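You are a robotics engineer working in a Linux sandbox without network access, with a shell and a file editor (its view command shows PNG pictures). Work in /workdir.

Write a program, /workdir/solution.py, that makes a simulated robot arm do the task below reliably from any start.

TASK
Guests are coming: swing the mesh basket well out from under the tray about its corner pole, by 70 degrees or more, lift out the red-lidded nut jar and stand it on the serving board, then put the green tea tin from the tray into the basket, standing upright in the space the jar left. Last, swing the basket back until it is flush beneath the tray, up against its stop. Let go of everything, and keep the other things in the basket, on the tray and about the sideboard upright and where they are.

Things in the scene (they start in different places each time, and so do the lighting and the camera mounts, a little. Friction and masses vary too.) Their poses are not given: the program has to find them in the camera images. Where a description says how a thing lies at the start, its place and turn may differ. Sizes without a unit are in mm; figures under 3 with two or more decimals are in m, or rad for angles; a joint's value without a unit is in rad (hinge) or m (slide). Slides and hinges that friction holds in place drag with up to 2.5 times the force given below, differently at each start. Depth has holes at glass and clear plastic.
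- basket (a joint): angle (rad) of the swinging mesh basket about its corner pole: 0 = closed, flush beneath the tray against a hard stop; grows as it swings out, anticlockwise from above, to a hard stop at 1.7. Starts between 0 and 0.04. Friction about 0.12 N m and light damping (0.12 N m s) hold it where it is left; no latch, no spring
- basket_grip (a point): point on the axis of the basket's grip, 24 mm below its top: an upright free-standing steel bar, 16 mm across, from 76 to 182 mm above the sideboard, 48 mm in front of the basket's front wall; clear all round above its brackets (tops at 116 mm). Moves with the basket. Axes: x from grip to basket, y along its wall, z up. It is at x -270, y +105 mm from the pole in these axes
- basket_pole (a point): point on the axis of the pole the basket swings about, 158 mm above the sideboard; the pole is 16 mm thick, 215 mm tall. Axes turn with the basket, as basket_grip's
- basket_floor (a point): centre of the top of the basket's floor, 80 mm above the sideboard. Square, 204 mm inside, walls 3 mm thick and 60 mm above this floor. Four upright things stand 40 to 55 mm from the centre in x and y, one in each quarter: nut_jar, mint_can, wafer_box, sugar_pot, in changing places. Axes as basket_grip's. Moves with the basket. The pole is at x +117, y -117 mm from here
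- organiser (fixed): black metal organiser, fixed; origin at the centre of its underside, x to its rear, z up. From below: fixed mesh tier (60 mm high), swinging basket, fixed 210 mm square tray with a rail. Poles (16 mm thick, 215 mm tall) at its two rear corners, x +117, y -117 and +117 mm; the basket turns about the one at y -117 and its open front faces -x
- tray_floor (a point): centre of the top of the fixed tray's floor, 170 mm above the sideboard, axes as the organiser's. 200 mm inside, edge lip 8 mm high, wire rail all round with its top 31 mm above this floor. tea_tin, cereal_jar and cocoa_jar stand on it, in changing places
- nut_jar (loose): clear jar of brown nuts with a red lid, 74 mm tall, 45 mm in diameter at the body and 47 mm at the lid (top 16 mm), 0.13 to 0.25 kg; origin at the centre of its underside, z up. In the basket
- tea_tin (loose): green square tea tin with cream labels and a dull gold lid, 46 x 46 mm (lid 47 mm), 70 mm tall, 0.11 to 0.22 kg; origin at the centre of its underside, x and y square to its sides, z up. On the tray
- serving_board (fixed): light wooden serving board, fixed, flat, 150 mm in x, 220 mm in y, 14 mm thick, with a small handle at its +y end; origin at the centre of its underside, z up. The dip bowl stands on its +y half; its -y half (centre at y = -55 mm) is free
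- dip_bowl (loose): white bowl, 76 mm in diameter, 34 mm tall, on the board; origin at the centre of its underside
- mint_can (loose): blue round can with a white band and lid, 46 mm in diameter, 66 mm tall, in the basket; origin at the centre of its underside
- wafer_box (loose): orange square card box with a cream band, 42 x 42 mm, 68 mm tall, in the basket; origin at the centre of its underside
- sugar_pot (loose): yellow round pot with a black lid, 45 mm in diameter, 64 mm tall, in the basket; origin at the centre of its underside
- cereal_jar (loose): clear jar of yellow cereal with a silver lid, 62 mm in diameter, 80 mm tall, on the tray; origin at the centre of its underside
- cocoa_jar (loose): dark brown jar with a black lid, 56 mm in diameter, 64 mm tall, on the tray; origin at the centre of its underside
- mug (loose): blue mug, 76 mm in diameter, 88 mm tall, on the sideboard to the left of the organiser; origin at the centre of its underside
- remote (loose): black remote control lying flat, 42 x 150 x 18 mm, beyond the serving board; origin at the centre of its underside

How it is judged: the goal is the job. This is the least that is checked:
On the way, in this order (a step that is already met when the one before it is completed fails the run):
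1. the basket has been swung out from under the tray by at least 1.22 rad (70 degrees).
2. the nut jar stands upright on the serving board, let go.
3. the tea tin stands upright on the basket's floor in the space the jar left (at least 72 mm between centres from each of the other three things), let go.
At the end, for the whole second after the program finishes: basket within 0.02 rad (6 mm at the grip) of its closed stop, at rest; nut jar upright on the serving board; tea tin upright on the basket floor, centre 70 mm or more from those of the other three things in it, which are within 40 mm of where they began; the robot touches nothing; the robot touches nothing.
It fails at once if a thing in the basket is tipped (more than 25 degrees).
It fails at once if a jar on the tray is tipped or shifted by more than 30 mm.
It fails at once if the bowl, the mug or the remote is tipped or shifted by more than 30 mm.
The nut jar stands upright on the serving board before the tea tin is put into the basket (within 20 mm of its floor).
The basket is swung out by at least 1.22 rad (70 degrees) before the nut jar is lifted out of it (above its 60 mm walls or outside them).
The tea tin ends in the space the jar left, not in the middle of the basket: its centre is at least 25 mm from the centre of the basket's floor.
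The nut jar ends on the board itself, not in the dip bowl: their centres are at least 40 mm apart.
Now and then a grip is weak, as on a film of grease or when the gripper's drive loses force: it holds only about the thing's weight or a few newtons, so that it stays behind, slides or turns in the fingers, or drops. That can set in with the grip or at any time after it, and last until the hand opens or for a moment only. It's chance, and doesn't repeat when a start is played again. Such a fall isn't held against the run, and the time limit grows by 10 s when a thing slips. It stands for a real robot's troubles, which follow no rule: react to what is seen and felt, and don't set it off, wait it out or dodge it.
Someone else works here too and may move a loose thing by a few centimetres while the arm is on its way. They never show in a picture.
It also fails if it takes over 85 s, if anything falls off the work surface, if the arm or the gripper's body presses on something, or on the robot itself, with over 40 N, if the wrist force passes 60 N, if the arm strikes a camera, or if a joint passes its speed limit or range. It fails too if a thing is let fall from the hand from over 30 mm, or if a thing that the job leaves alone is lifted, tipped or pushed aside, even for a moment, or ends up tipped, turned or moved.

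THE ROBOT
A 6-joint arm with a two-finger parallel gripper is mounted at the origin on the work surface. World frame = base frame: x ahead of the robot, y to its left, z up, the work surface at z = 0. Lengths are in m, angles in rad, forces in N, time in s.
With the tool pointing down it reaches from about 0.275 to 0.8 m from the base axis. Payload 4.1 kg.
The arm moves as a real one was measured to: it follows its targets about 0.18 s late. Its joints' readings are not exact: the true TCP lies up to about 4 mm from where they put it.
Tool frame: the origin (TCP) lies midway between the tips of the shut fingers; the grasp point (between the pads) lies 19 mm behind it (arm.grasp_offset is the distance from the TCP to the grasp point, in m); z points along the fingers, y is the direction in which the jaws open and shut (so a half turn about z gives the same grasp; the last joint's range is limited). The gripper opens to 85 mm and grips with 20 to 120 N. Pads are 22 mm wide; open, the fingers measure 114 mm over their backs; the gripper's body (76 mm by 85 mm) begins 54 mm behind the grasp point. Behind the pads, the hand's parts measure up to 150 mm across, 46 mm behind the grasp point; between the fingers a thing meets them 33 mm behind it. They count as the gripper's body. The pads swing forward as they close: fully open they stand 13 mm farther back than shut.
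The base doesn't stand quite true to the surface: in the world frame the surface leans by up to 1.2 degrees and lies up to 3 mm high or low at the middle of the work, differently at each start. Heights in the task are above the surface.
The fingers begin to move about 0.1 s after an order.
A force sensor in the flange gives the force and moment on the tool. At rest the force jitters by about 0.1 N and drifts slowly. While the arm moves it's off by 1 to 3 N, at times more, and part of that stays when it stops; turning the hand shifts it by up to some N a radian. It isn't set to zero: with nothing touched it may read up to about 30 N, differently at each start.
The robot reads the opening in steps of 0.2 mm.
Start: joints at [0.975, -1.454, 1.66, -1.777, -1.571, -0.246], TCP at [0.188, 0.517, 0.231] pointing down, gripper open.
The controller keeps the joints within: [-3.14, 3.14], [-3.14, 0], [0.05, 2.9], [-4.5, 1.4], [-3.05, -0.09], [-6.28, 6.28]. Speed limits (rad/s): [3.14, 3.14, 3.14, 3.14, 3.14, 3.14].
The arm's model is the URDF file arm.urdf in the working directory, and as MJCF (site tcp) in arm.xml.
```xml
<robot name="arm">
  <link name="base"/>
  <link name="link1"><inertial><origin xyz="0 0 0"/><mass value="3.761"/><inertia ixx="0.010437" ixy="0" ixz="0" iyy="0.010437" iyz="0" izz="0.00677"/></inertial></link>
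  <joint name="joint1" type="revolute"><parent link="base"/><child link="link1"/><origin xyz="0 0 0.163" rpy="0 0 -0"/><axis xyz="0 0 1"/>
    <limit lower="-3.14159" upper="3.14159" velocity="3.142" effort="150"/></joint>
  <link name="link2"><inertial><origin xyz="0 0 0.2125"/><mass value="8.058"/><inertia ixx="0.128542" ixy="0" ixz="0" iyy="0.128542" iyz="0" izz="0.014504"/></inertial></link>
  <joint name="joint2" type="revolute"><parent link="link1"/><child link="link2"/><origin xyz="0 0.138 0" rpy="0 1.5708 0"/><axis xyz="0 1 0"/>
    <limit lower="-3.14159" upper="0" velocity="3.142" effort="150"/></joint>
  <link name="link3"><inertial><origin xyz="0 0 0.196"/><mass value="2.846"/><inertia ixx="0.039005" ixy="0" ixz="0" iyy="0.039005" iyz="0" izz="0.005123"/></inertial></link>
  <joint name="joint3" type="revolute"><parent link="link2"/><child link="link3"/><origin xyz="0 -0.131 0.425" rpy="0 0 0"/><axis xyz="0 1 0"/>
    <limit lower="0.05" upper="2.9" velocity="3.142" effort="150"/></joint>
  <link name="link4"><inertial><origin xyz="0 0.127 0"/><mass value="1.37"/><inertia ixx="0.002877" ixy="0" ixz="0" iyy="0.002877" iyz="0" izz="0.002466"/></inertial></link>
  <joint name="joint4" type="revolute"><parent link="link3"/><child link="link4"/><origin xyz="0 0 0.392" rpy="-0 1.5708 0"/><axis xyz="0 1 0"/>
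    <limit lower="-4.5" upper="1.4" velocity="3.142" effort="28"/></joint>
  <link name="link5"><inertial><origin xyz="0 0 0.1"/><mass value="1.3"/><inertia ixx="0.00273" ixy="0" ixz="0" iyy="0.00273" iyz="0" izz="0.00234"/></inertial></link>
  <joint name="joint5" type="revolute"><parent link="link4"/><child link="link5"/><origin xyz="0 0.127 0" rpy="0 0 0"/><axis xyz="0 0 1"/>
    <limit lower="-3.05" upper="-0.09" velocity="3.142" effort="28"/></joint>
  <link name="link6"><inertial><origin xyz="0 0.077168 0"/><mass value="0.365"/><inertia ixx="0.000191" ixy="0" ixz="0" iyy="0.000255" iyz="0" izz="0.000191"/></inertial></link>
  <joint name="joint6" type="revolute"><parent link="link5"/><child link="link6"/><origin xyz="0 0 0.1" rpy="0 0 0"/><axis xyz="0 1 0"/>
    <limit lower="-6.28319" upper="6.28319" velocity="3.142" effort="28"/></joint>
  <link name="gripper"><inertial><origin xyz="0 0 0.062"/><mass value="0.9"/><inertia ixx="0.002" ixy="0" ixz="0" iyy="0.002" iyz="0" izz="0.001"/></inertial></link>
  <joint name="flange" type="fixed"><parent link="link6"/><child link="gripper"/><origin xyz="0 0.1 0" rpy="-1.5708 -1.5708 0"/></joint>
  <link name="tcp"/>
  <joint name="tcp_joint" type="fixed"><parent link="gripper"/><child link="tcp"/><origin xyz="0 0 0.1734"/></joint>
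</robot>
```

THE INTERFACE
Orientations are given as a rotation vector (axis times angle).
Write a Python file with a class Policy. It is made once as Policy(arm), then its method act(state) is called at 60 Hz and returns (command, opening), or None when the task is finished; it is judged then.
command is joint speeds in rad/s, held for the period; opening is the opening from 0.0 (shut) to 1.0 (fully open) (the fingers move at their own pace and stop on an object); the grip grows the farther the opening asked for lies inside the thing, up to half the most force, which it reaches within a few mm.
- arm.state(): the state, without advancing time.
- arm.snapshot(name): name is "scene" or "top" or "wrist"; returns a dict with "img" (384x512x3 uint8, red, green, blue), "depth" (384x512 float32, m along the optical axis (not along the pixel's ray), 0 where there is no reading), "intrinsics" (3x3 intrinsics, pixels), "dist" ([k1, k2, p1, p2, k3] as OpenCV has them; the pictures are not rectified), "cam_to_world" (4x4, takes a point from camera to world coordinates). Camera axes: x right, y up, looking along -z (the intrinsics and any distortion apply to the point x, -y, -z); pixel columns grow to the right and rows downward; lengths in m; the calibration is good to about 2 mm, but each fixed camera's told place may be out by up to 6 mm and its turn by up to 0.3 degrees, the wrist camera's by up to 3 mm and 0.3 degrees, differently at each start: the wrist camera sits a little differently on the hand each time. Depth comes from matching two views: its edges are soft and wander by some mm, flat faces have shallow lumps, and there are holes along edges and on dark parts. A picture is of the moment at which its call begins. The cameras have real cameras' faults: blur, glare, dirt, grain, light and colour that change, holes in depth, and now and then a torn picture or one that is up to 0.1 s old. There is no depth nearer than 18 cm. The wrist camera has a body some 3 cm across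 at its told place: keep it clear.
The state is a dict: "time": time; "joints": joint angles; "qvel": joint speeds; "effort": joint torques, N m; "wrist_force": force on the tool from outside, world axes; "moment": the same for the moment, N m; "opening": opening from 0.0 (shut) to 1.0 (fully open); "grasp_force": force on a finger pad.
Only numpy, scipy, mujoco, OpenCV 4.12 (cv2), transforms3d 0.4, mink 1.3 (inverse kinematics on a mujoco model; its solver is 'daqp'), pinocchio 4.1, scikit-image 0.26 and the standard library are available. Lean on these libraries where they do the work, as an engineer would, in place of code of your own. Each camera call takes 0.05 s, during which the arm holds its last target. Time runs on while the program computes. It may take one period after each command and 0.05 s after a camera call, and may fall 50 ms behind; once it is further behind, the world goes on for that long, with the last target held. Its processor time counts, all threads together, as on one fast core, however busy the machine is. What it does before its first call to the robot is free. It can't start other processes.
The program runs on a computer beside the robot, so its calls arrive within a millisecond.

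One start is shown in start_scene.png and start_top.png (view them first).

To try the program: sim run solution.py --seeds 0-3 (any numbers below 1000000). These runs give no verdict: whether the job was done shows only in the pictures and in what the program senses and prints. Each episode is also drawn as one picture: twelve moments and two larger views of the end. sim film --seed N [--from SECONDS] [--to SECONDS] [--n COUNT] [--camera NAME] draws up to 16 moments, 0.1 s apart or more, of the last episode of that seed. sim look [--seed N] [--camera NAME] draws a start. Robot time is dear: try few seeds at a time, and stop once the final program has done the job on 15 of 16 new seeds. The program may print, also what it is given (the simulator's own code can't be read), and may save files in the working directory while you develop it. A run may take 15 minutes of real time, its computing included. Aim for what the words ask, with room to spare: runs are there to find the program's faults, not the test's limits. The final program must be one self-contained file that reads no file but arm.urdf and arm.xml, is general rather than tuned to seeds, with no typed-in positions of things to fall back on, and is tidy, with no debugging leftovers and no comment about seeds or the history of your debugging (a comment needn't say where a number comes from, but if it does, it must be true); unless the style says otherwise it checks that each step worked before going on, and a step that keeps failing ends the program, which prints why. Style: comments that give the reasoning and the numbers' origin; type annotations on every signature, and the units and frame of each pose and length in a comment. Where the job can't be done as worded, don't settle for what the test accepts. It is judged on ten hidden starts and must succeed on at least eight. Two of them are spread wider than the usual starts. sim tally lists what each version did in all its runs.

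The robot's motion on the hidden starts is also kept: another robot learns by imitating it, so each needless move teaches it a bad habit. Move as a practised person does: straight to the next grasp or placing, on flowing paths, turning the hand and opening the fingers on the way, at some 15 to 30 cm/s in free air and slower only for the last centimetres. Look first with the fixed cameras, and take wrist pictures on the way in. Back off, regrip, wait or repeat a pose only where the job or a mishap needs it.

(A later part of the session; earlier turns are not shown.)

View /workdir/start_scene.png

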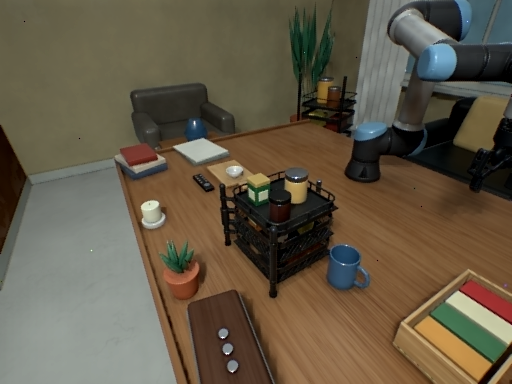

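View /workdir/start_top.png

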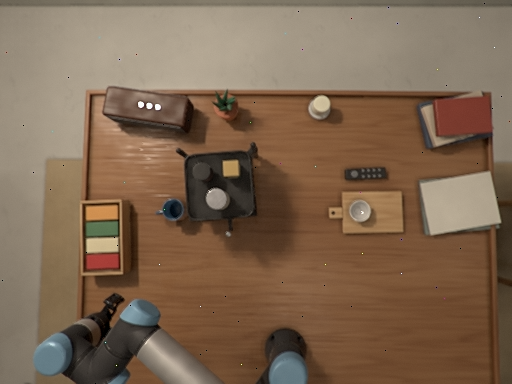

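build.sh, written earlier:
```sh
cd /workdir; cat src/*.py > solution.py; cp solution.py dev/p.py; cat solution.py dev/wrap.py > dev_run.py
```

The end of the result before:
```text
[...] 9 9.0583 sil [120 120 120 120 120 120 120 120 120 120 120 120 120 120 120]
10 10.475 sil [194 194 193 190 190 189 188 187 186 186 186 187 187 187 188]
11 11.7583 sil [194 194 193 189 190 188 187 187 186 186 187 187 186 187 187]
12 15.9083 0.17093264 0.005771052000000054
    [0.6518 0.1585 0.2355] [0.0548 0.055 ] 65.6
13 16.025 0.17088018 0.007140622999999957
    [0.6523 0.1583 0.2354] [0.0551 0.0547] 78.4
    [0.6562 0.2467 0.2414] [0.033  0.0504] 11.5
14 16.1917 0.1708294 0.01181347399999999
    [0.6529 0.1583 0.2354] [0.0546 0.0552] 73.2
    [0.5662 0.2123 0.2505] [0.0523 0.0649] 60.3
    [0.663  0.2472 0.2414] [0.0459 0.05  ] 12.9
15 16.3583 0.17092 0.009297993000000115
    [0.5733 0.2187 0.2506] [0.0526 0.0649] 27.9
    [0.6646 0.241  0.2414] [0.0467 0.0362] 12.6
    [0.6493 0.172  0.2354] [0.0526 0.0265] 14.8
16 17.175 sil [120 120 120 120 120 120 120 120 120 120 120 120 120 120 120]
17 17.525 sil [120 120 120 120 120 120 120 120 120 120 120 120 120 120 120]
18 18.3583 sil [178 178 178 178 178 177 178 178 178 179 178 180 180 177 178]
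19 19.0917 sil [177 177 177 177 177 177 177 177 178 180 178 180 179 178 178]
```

```bash
cd /workdir; python - <<'E'
import re
p='src/b_see.py';s=open(p).read()
s=s.replace('''    mask = cv2.morphologyEx(mask.astype(np.uint8), cv2.MORPH_CLOSE, np.ones((2, 2), np.uint8))
    mask = cv2.morphologyEx(mask, cv2.MORPH_OPEN, cv2.getStructuringElement(cv2.MORPH_ELLIPSE, (trim, trim)))
''','''    mask = mask.astype(np.uint8)
    for operation, size in ((cv2.MORPH_CLOSE, max(3, trim // 2 | 1)), (cv2.MORPH_OPEN, trim)):
        mask = cv2.morphologyEx(mask, operation, cv2.getStructuringElement(cv2.MORPH_ELLIPSE, (size, size)))
''').replace("Pinholes are filled","Small holes are filled")
s=s.replace('''@dataclass
class Board:''','''def find_basket_angle(view: View, organiser: Organiser) -> float:
    """The basket's angle (rad), good to a few hundredths, from where it hides the sideboard from above."""
    around = view.near(organiser.pole, 0.32) & ~view.near(organiser.pole, 0.06)
    points = view.points[around & (view.height < BASKET_RIM + 0.02)][::3]
    votes = np.where(points[:, 2] > BASKET_FLOOR - 0.015, 1, -1)
    offsets, angles = points[:, :2] - organiser.pole, np.arange(0.0, 1.71, 0.02)
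    scores = [votes[(np.abs(offsets @ turn(organiser.yaw + angle) - FLOOR_FROM_POLE) < TRAY_HALF).all(axis=1)].sum()
              for angle in angles]
    return float(angles[np.argmax(scores)])


@dataclass
class Board:''')
open(p,'w').write(s)
p='src/bb_things.py';s=open(p).read()
s=s.replace('''        face = part & mask & (np.abs(points[..., 2] - level) < 0.006)
''','''        face = part & mask & (np.abs(points[..., 2] - level) < 0.002 + 1.5 * pixel)  # coarser pixels, coarser depth
''').replace("trim=int(0.014 / pixel) | 1","trim=int(0.012 / pixel) | 1")
s=s[:s.index('def likeness')]+'''def likeness(top: Top, kind: Kind, floor: float) -> float:
    """How well a top in the top camera fits a `kind` standing at height `floor` (m); higher is better.

    The nut jar's lid is the reddest (orange loses by its green), the tin's the only yellow one.
    Glare can whiten either, so height and size count too, 0.1 for each 4 mm that they are off.
    """
    red, green, blue = top.colour / (top.colour.max() + 1e-6)
    hue = (red - green) - abs(green - blue) if kind is NUT_JAR else min(red, green) - blue
    too_wide = max(top.sides.min() - LID_WIDTH, 0.0)
    return float(hue - 25 * (abs(top.centre[2] - floor - kind.height) + too_wide))


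def find_level(view: View, xy: Array, expected: float) -> Optional[float]:
    """The height (m) of the flat surface around `xy` that lies about `expected` high."""
    heights = view.height[view.near(xy, 0.09) & (np.abs(view.height - expected) < 0.007)]
    return float(np.median(heights)) if len(heights) > 500 else None


def find_lid(view: View, kind: Kind, guess: Array, floor: float) -> Optional[Top]:
    """The lid of an upright `kind` near `guess` in a wrist picture, standing at about height `floor`.

    Colour is no help here, as the lids often burn out to white. Depth is good to 1 mm, and
    each neighbour is at least 6 mm taller or shorter, measured from the floor in the same picture.
    """
    area = view.near(guess, 0.09)
    below = view.height[area & (np.abs(view.height - floor) < 0.016)]
    if len(below) < 500:
        return None
    level = float(np.median(below)) + kind.height
    tops = [top for top in find_tops(view, area, level - 0.005, level + 0.005)
            if abs(top.centre[2] - level) < 0.003 and top.sides.max() < LID_WIDTH + 0.007]
    return min(tops, key=lambda top: length(top.centre[:2] - guess[:2]), default=None)


def lower_outline(view: View, beyond: float) -> Optional[float]:
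    """The wrist picture's row at which the held thing begins to hide all that is `beyond` (m) away.

    The thing is too near to have depth, so it shows as a shadow; its upper edge is the thing's foot.
    """
    window = np.s_[120:260, 255:285]  # rows and columns between the fingers
    distance = (view.points[window] - view.eye[:3, 3]) @ -view.eye[:3, 2]
    open_rows = np.flatnonzero((distance > beyond).mean(axis=1) > 0.4)
    return float(open_rows[-1] + window[0].start) if len(open_rows) else None


'''
open(p,'w').write(s)
p='src/c_move.py';s=open(p).read()
s=s.replace('''        self.hold = 0.0  # m short of the route's end at which to wait
''','')
s=s.replace('''            free = max(self.left - self.hold, 0.0)
            allowed = min(np.sqrt(np.interp(self.along, self.route.along, self.route.speeds ** 2)), np.sqrt(2 * ACCELERATION * free))
            self.speed = float(np.clip(allowed, self.speed - 2 * ACCELERATION * dt, self.speed + ACCELERATION * dt))
''','''            allowed = np.sqrt(np.interp(self.along, self.route.along, self.route.speeds ** 2))
            self.speed = min(float(allowed), self.speed + ACCELERATION * dt)
''')
s=s.replace('''    @property
    def off_aim(self) -> float:
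        """m of the correction still to make."""
        return length((self.aim - self.shift) * POSE_SCALE)
''','''    def nudge(self, offset: Array) -> None:
        """Shift the route by a small `offset` (x, y, z) at once."""
        self.aim[:3] += offset
        self.shift[:3] += offset
''')
s=s.replace('''        self.pose = np.zeros(5)  # the hand pose asked for
''','''        self.pose = np.zeros(5)  # the hand pose asked for
''')
open(p,'w').write(s)
E
cat > src/d_job.py <<'E'
# ---------------------------------------------------------------- the job
OPEN_ANGLE = 1.58
BAR_GAP, THING_GAP, RELEASE_GAP = 0.050, 0.070, 0.062
ANY_HEADING = np.radians(np.arange(0, 360, 5))
OPEN, JAR, TIN, SHUT = range(4)
ATTEMPTS = 4


class Mishap(Exception):
    def __init__(self, stage: int, what: str) -> None:
        super().__init__(what)
        self.stage = stage


class Job:
    def __init__(self, arm):
        self.robot = Robot(arm)
        self.tray_things, self.basket_things = [], []
        self.where = {}
        self.unchecked = None
        self.registered = False
        self.space = None

    def survey(self):
        r = self.robot
        shot = merge_shots([r.arm.snapshot("top") for _ in range(3)])
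        r.start(fit_table(r.view_of("top", shot)))
        self.top_table = r.table
        view = self.first_view = r.view_of("top", shot)
        self.organiser, self.angle = find_organiser(view)
        self.first_angle = self.angle
        self.board, self.bowl = find_board(view)
        self.see_tray(view)
        print(self.organiser, self.angle, self.board)

    def look_down(self):
        return (yield from self.robot.look("top", self.top_table))

    @property
    def floor_centre(self):
        return self.organiser.on_basket(FLOOR_FROM_POLE, self.angle)

    def see_tray(self, view):
        tops = find_tops(view, view.near(self.organiser.centre, 0.125), TRAY_RAIL + 0.017, 0.27)
        if len(tops) == 3:
            tin = max(tops, key=lambda t: likeness(t, TEA_TIN, TRAY_FLOOR))
            self.tray_things = [t for t in tops if t is not tin]
            self.where[TEA_TIN] = replace(tin, centre=np.r_[tin.centre[:2], TRAY_FLOOR + TEA_TIN.height])
            print('tray', [round(likeness(t, TEA_TIN, TRAY_FLOOR), 2) for t in tops])
        return len(tops) == 3

    def basket_tops(self, view):
        local = (view.points[..., :2] - self.floor_centre) @ turn(self.organiser.yaw + self.angle)
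        return find_tops(view, (np.abs(local[..., 0]) < 0.094) & (np.abs(local[..., 1]) < 0.094), 0.125, 0.17)

    def posts(self, without=None):
        o = self.organiser
        posts = [np.r_[o.centre + turn(o.yaw) @ (POLE_IN_ORGANISER * [1, s]), 0.010, POLE_TOP] for s in (1, -1)]
        posts.append(np.r_[o.on_basket(GRIP_FROM_POLE, self.angle), BAR_WIDTH / 2, GRIP_TOP])
        posts.append(np.r_[self.bowl, BOWL_RADIUS, BOWL_TOP])
        posts += [np.r_[t.centre[:2], 0.031, t.centre[2]] for t in self.tray_things]
        posts += [np.r_[t.centre[:2], 0.027, BASKET_FLOOR + 0.068] for t in self.basket_things]
        posts += [np.r_[t.centre[:2], 0.027, t.centre[2]] for t in self.where.values()]
        posts = np.array(posts)
        if without is not None:
            posts = posts[np.linalg.norm(posts[:, :2] - without[:2], axis=1) > 0.02]
        return np.vstack([posts, fence(o.centre, o.yaw, TRAY_HALF, TRAY_RAIL), fence(self.floor_centre, o.yaw + self.angle, BASKET_HALF + 0.002, BASKET_RIM)])

    def plan(self, goal, enter, gap, load=None, creep=0.0):
        start, boxes, posts = self.robot.pose, hand_boxes(gap, load), self.posts()
        leave = start[2] + (0.025 if load else 0.0)
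        while clearance(at_height(start, leave)[None], boxes, posts) < 0.012:
            leave += 0.005
        for ceiling in np.arange(min(leave, enter), 0.4, 0.01):
            up, over, down = arch(start, goal, max(leave, ceiling), max(enter, ceiling))
            if clearance(over[4:-4:2], boxes, posts) > 0.012 and clearance(over[14:-14:2], boxes, posts) > 0.02:
                break
        self.climb = up[-1, 2] - start[2]
        slow = np.where(down[:, 2] > enter + 1e-6, CRUISE, DESCENT)
        if creep:
            slow[down[:, 2] < goal[2] + creep + 0.012] = 0.04
            slow[down[:, 2] < goal[2] + creep] = CREEP
        return Route.sampled(np.vstack([up, over, down]), np.r_[np.full(len(up), 0.2), np.full(len(over), CRUISE), slow])

    def choose(self, position, headings, gap, load=None):
        boxes, posts = hand_boxes(gap, load), self.posts(position)
        now = self.robot.pose[3]
        def merit(h):
            return min(clearance(np.r_[position, h, 0][None], boxes, posts), 0.016) - 0.004 * abs(h - now)
        options = [now + wrap(h - now) + k for h in headings for k in (0, -2 * np.pi)]
        best = max((h for h in options if h - bearing(position) < 5.7), key=merit)
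        print('heading', round(np.degrees(best)), 'clear', round(1000 * clearance(np.r_[position, best, 0][None], boxes, posts), 1))
        return np.r_[position, best, 0.0]

    def check_last(self):
        kind, self.unchecked = self.unchecked, None
        if kind is None:
            return
        view = yield from self.look_down()
        put = self.where[kind].centre
        tops = find_tops(view, view.near(put, 0.06), put[2] - 0.02, put[2] + 0.015)
        print('check', kind.name, [((t.centre - put) * 1000) for t in tops], view.near(put, 0.02).sum())
        if any(length(t.centre - put) < 0.02 for t in tops) or view.near(put, 0.02).sum() < 40:
            return
        del self.where[kind]
        raise Mishap(JAR if kind is NUT_JAR else TIN, f"the {kind.name} does not stand where it was put")

    def reach(self, stage, name, pose_for, place, gap, locate):
        r = self.robot
        for _ in range(3):
            goal = pose_for(place)
            r.go(self.plan(goal, goal[2] + GRASP_DEPTH + 0.03, gap))
            yield from r.run(r.left - min(0.06, r.left - 0.2) if r.left > 0.2 else max(r.left - self.climb, 0.09))
            r.gap = gap
            yield from r.run(0.15)
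            yield from self.check_last()
            lifts, agreed = [0.0], False
            for above, limit in ((0.038, 0.016), (0.018, 0.007)):
                yield from r.run(GRASP_DEPTH + above)
                view = yield from r.look("wrist")
                seen, whole = locate(view, place.centre + r.aim[:3])
                if seen is None:
                    print('look', round(r.time, 2), None)
                    agreed = False
                    continue
                offset = seen.centre - place.centre
                change = length(offset[:2] - r.aim[:2])
                print('look', round(r.time, 2), offset * 1000, seen.sides * 1000, whole, round(np.degrees(wrap(seen.yaw - place.yaw, np.pi / 2)), 1), (r.actual() - goal)[:3] * 1000)
                if change > (limit if agreed else 0.016) + (0 if whole else 0.004):
                    agreed = False
                    place = seen
                    break
                if whole:
                    lifts.append(offset[2])
                    r.aim[:3] = np.r_[offset[:2], np.median(lifts)]
                    if name == TEA_TIN.name:
                        r.aim[3] = wrap(seen.yaw - goal[3], np.pi / 2)
                agreed = agreed or whole
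            if not agreed:
                print('again')
                r.halt()
                continue
            if (yield from r.run(0, lambda: r.jolt()[2] > 7)):
                r.halt()
                raise Mishap(stage, f"the fingers met something on the way down to the {name}")
            return place.centre + r.aim[:3]
        raise Mishap(stage, f"the {name} is not where it was seen")

    def grasp_bar(self, stage):
        r, o = self.robot, self.organiser
        def pose_for(bar):
            heading = r.pose[3] + wrap(o.yaw + o.angle_of(bar.centre) + np.pi - r.pose[3])
            return np.r_[bar.centre - [0, 0, GRASP_DEPTH], heading, 0]
        def locate(view, guess):
            bar = find_bar(view, guess[:2], GRIP_TOP, 0.028)
            return (None, False) if bar is None else (Top(bar, np.zeros(2), 0, None), True)
        expected = np.r_[o.on_basket(GRIP_FROM_POLE, self.angle), GRIP_TOP]
        found = yield from self.reach(stage, "basket's grip", pose_for, Top(expected, np.zeros(2), 0, None), BAR_GAP, locate)
        if not self.registered:
            r.rebase(found - expected)
            self.registered = True
        r.gap = 0.0150
        self.unloaded = r.force(8)
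        held = yield from r.wait(0.7, lambda: r.state["grasp_force"] > 3)
        print('bar', held, r.time, r.width, r.state["grasp_force"])
        self.angle = o.angle_of(r.pose)

    def swing(self, to, creep_from=-1.0):
        r, o = self.robot, self.organiser
        angles = np.linspace(0, to - self.angle, 400)
        poses = np.array([np.r_[o.pole + turn(a) @ (r.pose[:2] - o.pole), r.pose[2], r.pose[3] + a, 0] for a in angles])
        r.go(Route.sampled(poses, np.where(angles + self.angle < creep_from, CREEP, SWING)))
        sense = np.sign(to - self.angle)
        def blocked():
            outward = np.r_[direction(bearing(r.pose[:2] - o.pole)), 0]
            load = r.force(2) - self.unloaded
            load -= np.clip(load, -3, 3) * [0, 0, 1]
            give = (load @ outward) - np.clip(load @ outward, -3, 3)
            r.nudge((give * outward + [0, 0, load[2] * 0.5]) * 0.0002 * PERIOD)
            against = -sense * (r.jolt() @ np.cross([0, 0, 1], outward))
            return against > (4 if r.speed < 0.02 and o.angle_of(r.actual()) < creep_from + 0.01 else 15)
        hit = yield from r.run(0, blocked)
        print('shift', r.shift * 1000)
        if hit:
            r.halt()
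        self.angle = o.angle_of(r.pose)
        print('swung', hit, r.time, self.angle, r.width, r.state["grasp_force"])
        return hit

    def let_go(self, gap):
        r = self.robot
        clear = r.width + 0.008
        r.gap = gap
        yield from r.wait(0.6, lambda: r.width > clear)

    def open_basket(self):
        r = self.robot
        yield from self.grasp_bar(OPEN)
        yield from self.swing(OPEN_ANGLE)
        yield from r.wait(0.08)
        yield from self.let_go(BAR_GAP)
        view = yield from self.look_down()
        seen = find_basket_angle(view, self.organiser)
        print('seen angle', seen)
        if abs(seen - self.angle) > 0.08:
            self.angle = seen
        if self.angle < 1.45:
            raise Mishap(OPEN, f"the basket is out by only {self.angle:.2f} rad")
        tops = self.basket_tops(view)
        print('basket', [round(likeness(t, NUT_JAR, BASKET_FLOOR), 2) for t in tops])
        jar = max(tops, key=lambda t: likeness(t, NUT_JAR, BASKET_FLOOR))
        self.basket_things = [t for t in tops if t is not jar]
        self.where[NUT_JAR] = replace(jar, centre=np.r_[jar.centre[:2], BASKET_FLOOR + NUT_JAR.height])
        frame = turn(self.organiser.yaw + self.angle)
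        self.space = np.sign((jar.centre[:2] - self.floor_centre) @ frame) * 0.048

    def pick(self, stage, kind):
        r = self.robot
        if kind not in self.where:
            raise Failure("lost")
        floor = self.where[kind].centre[2] - kind.height
        def pose_for(top):
            self.where[kind] = top
            headings = top.yaw + np.arange(4) * np.pi / 2 if kind.square else ANY_HEADING
            return self.choose(top.centre - [0, 0, GRASP_DEPTH], headings, THING_GAP)
        def locate(view, guess):
            lid = find_lid(view, kind, guess, floor)
            return lid, lid is not None and lid.sides.min() > LID_WIDTH - 0.005
        yield from self.reach(stage, kind.name, pose_for, self.where[kind], THING_GAP, locate)
        r.gap = LID_WIDTH - 0.010
        yield from r.wait(0.6, lambda: r.state["grasp_force"] > 25)
        self.outline = lower_outline((yield from r.look("wrist")), 0.0)
        print('picked', r.time, r.width, r.state["grasp_force"], self.outline)
        if abs(r.width - LID_WIDTH) > 0.005:
            raise Mishap(stage, f"the fingers closed to {r.width * 1000:.0f} mm on the {kind.name}")

    def place(self, stage, kind, spot):
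        r = self.robot
        origin = self.where.pop(kind)
        goal = self.choose(spot + [0, 0, kind.height - GRASP_DEPTH - 0.008], ANY_HEADING, RELEASE_GAP, kind)
        r.go(self.plan(goal, goal[2] + 0.04, LID_WIDTH, kind, creep=0.011))
        total = r.left
        lost = lambda: r.width < LID_WIDTH - 0.006
        for left in (total - 0.06, total - 0.12, total / 2, 0.09):
            if (yield from r.run(left, lost)):
                r.halt()
                print('lost', r.time, total - r.left)
                if length(r.pose[:2] - origin.centre[:2]) < 0.02:
                    self.where[kind] = origin
                yield from r.wait(0.5)
                yield from r.look("wrist")
                yield from r.look("top")
                raise Mishap(stage, f"the {kind.name} slipped from the fingers")
            view = yield from r.look("wrist")
            level = find_level(view, spot, spot[2])
            print('carry', round(r.time, 2), lower_outline(view, 0.215), level, r.state["grasp_force"], r.width)
        if level is not None:
            r.aim[2] = level - spot[2]
        hit = yield from r.run(0, lambda: r.jolt()[2] > (3.0 if r.left < 0.012 else 6))
        print('placed', hit, r.time, r.actual()[2] - goal[2] - 0.008 - r.aim[2], r.width, r.state["grasp_force"])
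        r.halt()
        yield from self.let_go(RELEASE_GAP)
        self.where[kind] = replace(origin, centre=spot + [0, 0, kind.height], yaw=goal[3])
        self.unchecked = kind

    def serve_jar(self):
        yield from self.pick(JAR, NUT_JAR)
        yield from self.place(JAR, NUT_JAR, np.r_[self.board.centre + turn(self.board.yaw) @ [0, -0.055], BOARD_TOP])
        view = yield from self.look_down()
        self.see_tray(view)
        print('angle now', find_basket_angle(view, self.organiser), len(self.basket_tops(view)))

    def stow_tin(self):
        yield from self.pick(TIN, TEA_TIN)
        yield from self.place(TIN, TEA_TIN, np.r_[self.organiser.on_basket(FLOOR_FROM_POLE + self.space, self.angle), BASKET_FLOOR])

    def shut_basket(self):
        r = self.robot
        yield from self.grasp_bar(SHUT)
        self.basket_things = []
        self.where.pop(TEA_TIN, None)
        hit = yield from self.swing(-0.04, min(self.first_angle, 0.02) + 0.012)
        yield from self.let_go(BAR_GAP)
        r.go(Route.line(r.pose, r.pose + [0, 0, 0.08, 0, 0], 0.2))
        yield from r.run()
        yield from r.wait(0.1)
        bar = find_bar((yield from r.look("wrist")), r.pose, GRIP_TOP, 0.028)
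        print('end', self.organiser.angle_of(bar), (bar - r.pose[:3]) * 1000)

    def run(self):
        self.survey()
        stages = (self.open_basket, self.serve_jar, self.stow_tin, self.shut_basket)
        stage, mishaps = OPEN, [0] * 4
        while stage < len(stages):
            try:
                yield from stages[stage]()
                stage += 1
            except Mishap as mishap:
                stage = mishap.stage
                mishaps[stage] += 1
                if mishaps[stage] == ATTEMPTS:
                    raise Failure(f"{mishap}")
                print(f"{self.robot.time:.1f} s: {mishap}; trying again")
                self.robot.halt()
                if self.robot.width < THING_GAP - 0.003:
                    yield from self.let_go(BAR_GAP if stage in (OPEN, SHUT) else THING_GAP)


class Policy:
    def __init__(self, arm: Any) -> None:
        self.job = Job(arm)
        self.steps = self.job.run()

    def act(self, state: dict) -> Optional[Command]:
        self.job.robot.sense(state)
        try:
            return next(self.steps, None)
        except Failure as failure:
            print(f"Stopped: {failure}")
            return None
E
python - <<'E'
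p='/workdir/src/c_move.py';s=open(p).read()
s=s.replace('''camera: str, shot: dict) -> View:''','''camera: str, shot: dict, table: Optional[Array] = None) -> View:''').replace("self.rays[camera], self.table)","self.rays[camera], self.table if table is None else table)")
s=s.replace("def look(self, camera: str) -> Steps","def look(self, camera: str, table: Optional[Array] = None) -> Steps").replace("self.arm.snapshot(camera))","self.arm.snapshot(camera), table)")
open(p,'w').write(s)
E
export LC_ALL=C; bash build.sh; python dev/t2.py data/run_7548419877.pkl | grep -v sil | tail -12; sim run dev_run.py --seeds 1-4
```

```text
    [0.6531 0.1582 0.2355] [0.054 0.055] 10.9
13 16.025 0.17088018 0.005696901999999948
    [0.653  0.1581 0.2354] [0.0544 0.0545] 6.2
    [0.6574 0.2459 0.2414] [0.0353 0.0477] 11.1
14 16.1917 0.1708294 0.0094530639999999
    [0.5686 0.2123 0.2505] [0.0544 0.0622] 65.0
    [0.6537 0.1582 0.2354] [0.0545 0.0543] 12.5
    [0.6637 0.2462 0.2414] [0.0463 0.0474] 12.5
15 16.3583 0.17092 0.007800653000000102
    [0.5743 0.2174 0.2506] [0.0518 0.0621] 25.8
    [0.6635 0.2463 0.2415] [0.0469 0.047 ] 12.4
    [0.6503 0.1717 0.2354] [0.0519 0.0265] 15.1
seed 1: ran (30.17 s, 0.16 s of it while the program computed)
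  peaks (forces smoothed over 0.04 s; joint_speed as a share of its limit): {'wrist_N': 21.73, 'joint_speed': 0.6}
  printed:
    tray [-0.41, -0.19, 0.27]
    Organiser(pole=array([0.675 , 0.1322]), yaw=np.float64(0.13522892903486383)) 0.012588362388363226 Board(centre=array([ 0.3584, -0.3052]), yaw=np.float64(0.03490658503988659))
    look 2.26 [ 4.5942 -6.713   0.8441] [0. 0.] True 0.0 [-11.5419  18.997   89.2098]
    look 2.41 [ 4.3425 -6.9321  0.8624] [0. 0.] True 0.0 [-2.334   4.2555 73.4499]
    bar True 3.2917 0.01560655737704918 8.278685510158539
    shift [-0.5041  0.4128  1.6046  0.      0.    ]
    swung False 6.025 1.5779825225924355 0.015362704918032787 21.81700050830841
    seen angle 1.56
    basket [-0.06, 0.54, -0.32, -0.25]
    heading 235 clear 8.1
    look 7.69 [ 4.3979 -4.0965  1.5328] [45.57   35.1537] False 31.4 [ 11.9842 -24.1407  93.4858]
    look 7.86 [4.1707 1.6565 1.5575] [47.0615 45.0762] True 24.6 [ 2.6634 -4.8166 73.4964]
    picked 8.6917 0.045356557377049175 59.86696422100067 174.0
    heading 235 clear 43.2
    carry 9.14 157.0 None 2.491622306406498 0.04633196721311476
    lost 9.2083 0.6667854127362727
    9.8 s: the nut jar slipped from the fingers; trying again
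    heading 235 clear 8.1
    look 10.26 None
    look 10.53 [4.5121 1.2913 1.5715] [46.2864 45.4387] True 7.0 [ 0.8827  0.1827 65.5068]
    picked 11.3583 0.045356557377049175 59.83597218990326 174.0
    heading 235 clear 43.2
    carry 11.81 174.0 None 61.49574637413025 0.045356557377049175
    carry 12.09 174.0 None 61.50719404220581 0.045356557377049175
    carry 12.86 174.0 None 61.50422215461731 0.045356557377049175
    carry 13.79 174.0 0.016409143805503845 61.50877118110657 0.045356557377049175
    placed True 14.8083 0.0007312191006233846 0.045356557377049175 62.37537503242493
    tray [-0.4, -0.2, 0.27]
    angle now 1.58 3
    heading 190 clear 29.4
    check nut jar [array([-2.2722,  2.7849,  1.7929])] 99
    look 17.81 [1.7764 1.7281 0.7907] [46.6515 46.5165] True 0.9 [ -5.5412 -27.1964  83.6042]
    look 17.98 [2.404  2.0493 0.7684] [47.4102 46.5528] True 1.1 [-0.8902 -5.3642 71.1305]
    picked 18.8083 0.04608811475409836 60.275702476501465 181.0
    heading 150 clear 7.5
    carry 19.27 177.0 0.08182230591773987 61.44447684288025 0.04608811475409836
    carry 19.49 178.0 0.08178060501813889 61.4336371421814 0.04608811475409836
    carry 19.76 178.0 0.08162225782871246 61.4189887046814 0.04608811475409836
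    carry 20.19 178.0 0.0813404843211174 61.41238331794739 0.04608811475409836
    placed True 21.2083 0.0010441635784802158 0.04608811475409836 62.60473966598511
    check tea tin [array([-0.2265, -0.7056, -1.9437])] 115
    look 23.27 [2.6703 1.193  3.4851] [0. 0.] True 0.0 [-6.4436 14.5652 87.4492]
    look 23.44 [2.7596 1.1916 3.5169] [0. 0.] True 0.0 [-1.0493  2.839  71.4454]
    bar True 24.325 0.01560655737704918 8.885419964790344
    shift [-1.1944 -0.259  -2.5231  0.      0.    ]
    swung True 27.9417 -0.0035319315561985754 0.015362704918032787 20.781135857105255
    end 0.0020240775260371713 [ -0.63    -1.5039 -42.3382]
    LOG /workdir/data/run_7938474107.pkl
seed 2: ran (26.04 s, 0.12 s of it while the program computed)
  peaks (forces smoothed over 0.04 s; joint_speed as a share of its limit): {'wrist_N': 13.39, 'joint_speed': 0.54}
  printed:
    tray [-0.25, -0.08, 0.3]
    Organiser(pole=array([0.7127, 0.1189]), yaw=np.float64(-0.13355511898010874)) 0.034115438319558856 Board(centre=array([ 0.5213, -0.3309]), yaw=np.float64(-0.03490658503988659))
    look 2.14 [-3.9067  3.5239 -5.356 ] [0. 0.] True 0.0 [-15.5374  16.6887  88.9189]
    look 2.29 [-4.172   3.3029 -5.2441] [0. 0.] True 0.0 [-3.6076  4.0803 73.0492]
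    bar True 3.175 0.01560655737704918 7.924776971340179
    shift [-1.0695 -0.0145  0.1844  0.      0.    ]
    swung False 5.875 1.5767814807410057 0.015362704918032787 21.10311895608902
    seen angle 1.56
    basket [0.53, -0.26, -0.06, -0.38]
    heading 215 clear 9.4
    look 7.31 [ 1.329  -0.6361  0.3331] [46.1569 45.0001] True -27.5 [ -7.2683 -17.2649  94.6291]
    look 7.47 [ 1.241  -0.6632  0.2898] [45.5071 45.4493] True -41.9 [-1.2211 -3.3955 73.1212]
    picked 8.3083 0.045356557377049175 59.957860708236694 174.0
    heading 215 clear 35.9
    carry 8.76 174.0 None 61.51247262954712 0.045356557377049175
    carry 9.07 174.0 None 61.518133878707886 0.045356557377049175
    carry 9.84 174.0 0.014362149871885777 61.525633335113525 0.045356557377049175
    carry 10.78 174.0 0.014848507940769196 61.52865529060364 0.045356557377049175
    placed True 11.7583 0.0012238510649520157 0.045356557377049175 62.178382873535156
    tray [-0.23, -0.03, 0.26]
    angle now 1.58 3
    heading 270 clear 7.7
    check nut jar [array([-3.847 ,  1.727 , -1.0888])] 95
    look 14.78 [-4.1381  0.2942  0.468 ] [46.6426 46.854 ] True -7.2 [ -5.3999 -27.0735  83.7536]
    look 14.94 [-3.8789  0.6112  0.6626] [47.6181 46.7531] True -7.4 [-1.2938 -5.3504 71.2608]
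    picked 15.775 0.04608811475409836 60.36062702536583 181.0
    heading 300 clear 7.3
    carry 16.24 177.0 None 61.5502604842186 0.04608811475409836
    carry 16.46 172.0 None 61.54338285326958 0.04608811475409836
    carry 16.77 172.0 0.08036807179450989 61.53180688619614 0.04608811475409836
    carry 17.26 177.0 0.08034791052341461 61.52669280767441 0.04608811475409836
    placed True 18.225 0.00100999033785059 0.04608811475409836 62.48100981116295
    check tea tin [array([ 3.9736, 13.9923, -0.9495])] 314
    look 19.49 [-1.4125  0.6714  0.5258] [0. 0.] True 0.0 [ 8.5546 16.1718 84.9284]
    look 19.66 [-1.7255  0.4224  0.4175] [0. 0.] True 0.0 [ 1.7246  3.054  71.4357]
    bar True 20.5417 0.01560655737704918 8.529370576143265
    shift [-0.5463 -0.3969 -0.0807  0.      0.    ]
    swung True 23.8083 0.016031065357136942 0.015362704918032787 21.451242864131927
    end 0.01042451903691699 [  1.2543   1.1718 -42.3545]
    LOG /workdir/data/run_7920198075.pkl
seed 3: ran (26.18 s, 0.13 s of it while the program computed)
  peaks (forces smoothed over 0.04 s; joint_speed as a share of its limit): {'wrist_N': 18.49, 'joint_speed': 0.61}
  printed:
    tray [-0.38, -0.14, 0.27]
    Organiser(pole=array([0.6388, 0.1272]), yaw=np.float64(0.028671944701446073)) -0.0037247732375565775 Board(centre=array([ 0.4907, -0.2261]), yaw=np.float64(-0.17453292519943295))
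    look 2.07 [-5.0826  4.7804  1.5972] [0. 0.] True 0.0 [-11.0068  19.841   90.5982]
    look 2.23 [-5.1194  4.3246  1.4874] [0. 0.] True 0.0 [-2.3353  4.3726 72.3609]
    bar True 3.1 0.016825819672131148 4.015037566423416
    shift [-0.0991  0.0184 -0.6295  0.      0.    ]
    swung False 5.85 1.5795611396306581 0.015362704918032787 21.41639471054077
    seen angle 1.56
    basket [0.58, -0.06, -0.3, -0.32]
    heading 230 clear 6.9
    look 7.52 [ 3.5063 -1.0027 -0.3808] [45.3316 44.7315] True 13.3 [  9.7029 -25.4352  93.135 ]
    look 7.68 [ 3.4648 -0.3168 -0.3808] [45.912  45.6287] True 16.2 [ 2.4617 -5.2023 73.37  ]
    picked 8.5167 0.045356557377049175 59.15922224521637 174.0
    heading 230 clear 43.3
    carry 8.97 173.0 None 61.47517919540405 0.045356557377049175
    carry 9.25 173.0 None 61.48767828941345 0.045356557377049175
    carry 9.83 172.0 0.013181022368371487 61.487674713134766 0.045356557377049175
    carry 10.6 173.0 0.012878043577075005 61.48826837539673 0.045356557377049175
    placed True 11.5667 0.0013854063296621106 0.045356557377049175 62.29647159576416
    tray [-0.4, -0.16, 0.26]
    angle now 1.56 3
    heading 181 clear 34.6
    check nut jar [array([-4.5544,  0.3757,  0.6978])] 102
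    look 14.32 [ 3.4524 -0.0093  0.5798] [47.3728 46.3033] True 0.2 [  1.4114 -29.0447  82.7273]
    look 14.48 [3.4646 0.4388 0.6271] [47.1542 46.5195] True -0.3 [ 0.6636 -5.9908 71.9339]
    picked 15.3167 0.04608811475409836 60.106894969940186 181.0
    heading 145 clear 7.2
    carry 15.78 177.0 0.08020129799842834 61.49222016334534 0.04608811475409836
    carry 16.0 178.0 0.0799146220088005 61.49287819862366 0.04608811475409836
    carry 16.25 178.0 0.07970134913921356 61.47517919540405 0.04608811475409836
    carry 16.68 178.0 0.07953200489282608 61.46105647087097 0.04608811475409836
    placed True 17.7 0.0011248111365186678 0.04608811475409836 62.51432776451111
    check tea tin [array([-2.1492, -2.0045, -0.7501])] 117
    look 19.75 [-1.947   0.9122 -0.2362] [0. 0.] True 0.0 [-5.3042 16.6126 87.8507]
    look 19.92 [-1.7854  0.7329 -0.2468] [0. 0.] True 0.0 [-1.1125  3.3313 72.3683]
    bar True 20.7833 0.016825819672131148 3.4431293606758118
    shift [-0.8708  0.0309  0.0975  0.      0.    ]
    swung True 23.95 -0.00442968258479981 0.015362704918032787 22.036892473697662
    end -0.007083264614249796 [  0.2391   0.7312 -42.2679]
    LOG /workdir/data/run_7917806804.pkl
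seed 4: ran (27.36 s, 0.16 s of it while the program computed)
  peaks (forces smoothed over 0.04 s; joint_speed as a share of its limit): {'wrist_N': 16.53, 'joint_speed': 0.48}
  printed:
    tray [-0.3, 0.32, -0.03]
    Organiser(pole=array([ 0.7088, -0.0079]), yaw=np.float64(-0.1299908868333155)) 0.027074808824895324 Board(centre=array([ 0.4548, -0.3369]), yaw=np.float64(-0.10471975511965978))
    look 2.46 [0.3036 2.4824 6.4362] [0. 0.] True 0.0 [-13.7188  21.5647  90.3493]
    look 2.62 [-0.8613 -1.0969  6.5971] [0. 0.] True 0.0 [-2.5503  4.49   72.383 ]
    bar True 3.5083 0.01560655737704918 8.110183328390121
    shift [-0.6107  0.0715  0.8312  0.      0.    ]
    swung False 6.2083 1.5779160901885714 0.015362704918032787 21.9417142868042
    seen angle 1.58
    basket [-0.02, 0.55, -0.27, -0.29]
    heading 225 clear 9.1
    look 7.84 [2.1328 0.6512 1.9141] [45.3138 45.8597] True 38.1 [ -6.6044 -25.5654  93.1856]
    look 8.01 [2.4971 0.4052 1.9428] [45.7846 45.3223] True -21.1 [-1.0184 -4.9994 73.0291]
    picked 8.8417 0.045356557377049175 59.982322454452515 174.0
    heading 225 clear 41.3
    carry 9.29 171.0 None 61.5196430683136 0.045356557377049175
    carry 9.61 171.0 None 61.52517914772034 0.045356557377049175
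    carry 10.32 169.0 0.01577131822705269 61.531620025634766 0.045356557377049175
    carry 11.22 171.0 0.015850618481636047 61.5322208404541 0.045356557377049175
    placed True 12.175 0.0014495502529021185 0.045356557377049175 62.22842216491699
    tray [-0.29, 0.32, -0.05]
    angle now 1.58 3
    heading 263 clear 10.4
    check nut jar [array([-4.1852, -0.5112, -0.7266])] 93
    look 15.19 [1.152  1.0533 1.7592] [47.7381 46.2925] True 0.6 [ -9.8727 -28.4996  84.6394]
    look 15.36 [1.1814 0.8824 1.8361] [47.3664 46.7042] True 0.5 [-1.9081 -5.7474 72.3828]
    picked 16.1917 0.04608811475409836 60.52076406776905 180.0
    heading 225 clear 7.5
    carry 16.64 176.0 None 61.52377746999264 0.04608811475409836
    carry 16.94 177.0 None 61.52896195650101 0.04608811475409836
    carry 17.43 158.0 0.08156406134366989 61.495194509625435 0.04608811475409836
    carry 18.11 177.0 0.08165193349123001 61.50096148252487 0.04608811475409836
    placed True 19.0917 0.0013341823558314994 0.04608811475409836 62.398276180028915
    check tea tin [array([-3.121 , -0.4677, -0.554 ])] 113
    look 20.61 [-1.7675  0.5267  2.5431] [0. 0.] True 0.0 [ 8.5657 25.7071 85.8659]
    look 20.77 [-2.1522  0.3511  2.4953] [0. 0.] True 0.0 [ 1.726   5.0711 72.3572]
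    bar True 21.6583 0.01560655737704918 9.58570271730423
    shift [ 0.8197 -0.0786 -1.6724  0.      0.    ]
    swung True 25.125 0.005610450993299487 0.015362704918032787 21.565642654895782
    end 0.0037027796403013014 [ -0.0706   0.6667 -42.4908]
    LOG /workdir/data/run_7923148626.pkl
seed 1 drawn, picture: /workdir/pics/film_12_1.png
seed 2 drawn, picture: /workdir/pics/film_12_2.png
seed 3 drawn, picture: /workdir/pics/film_12_3.png
seed 4 drawn, picture: /workdir/pics/film_12_4.png
4 run
```

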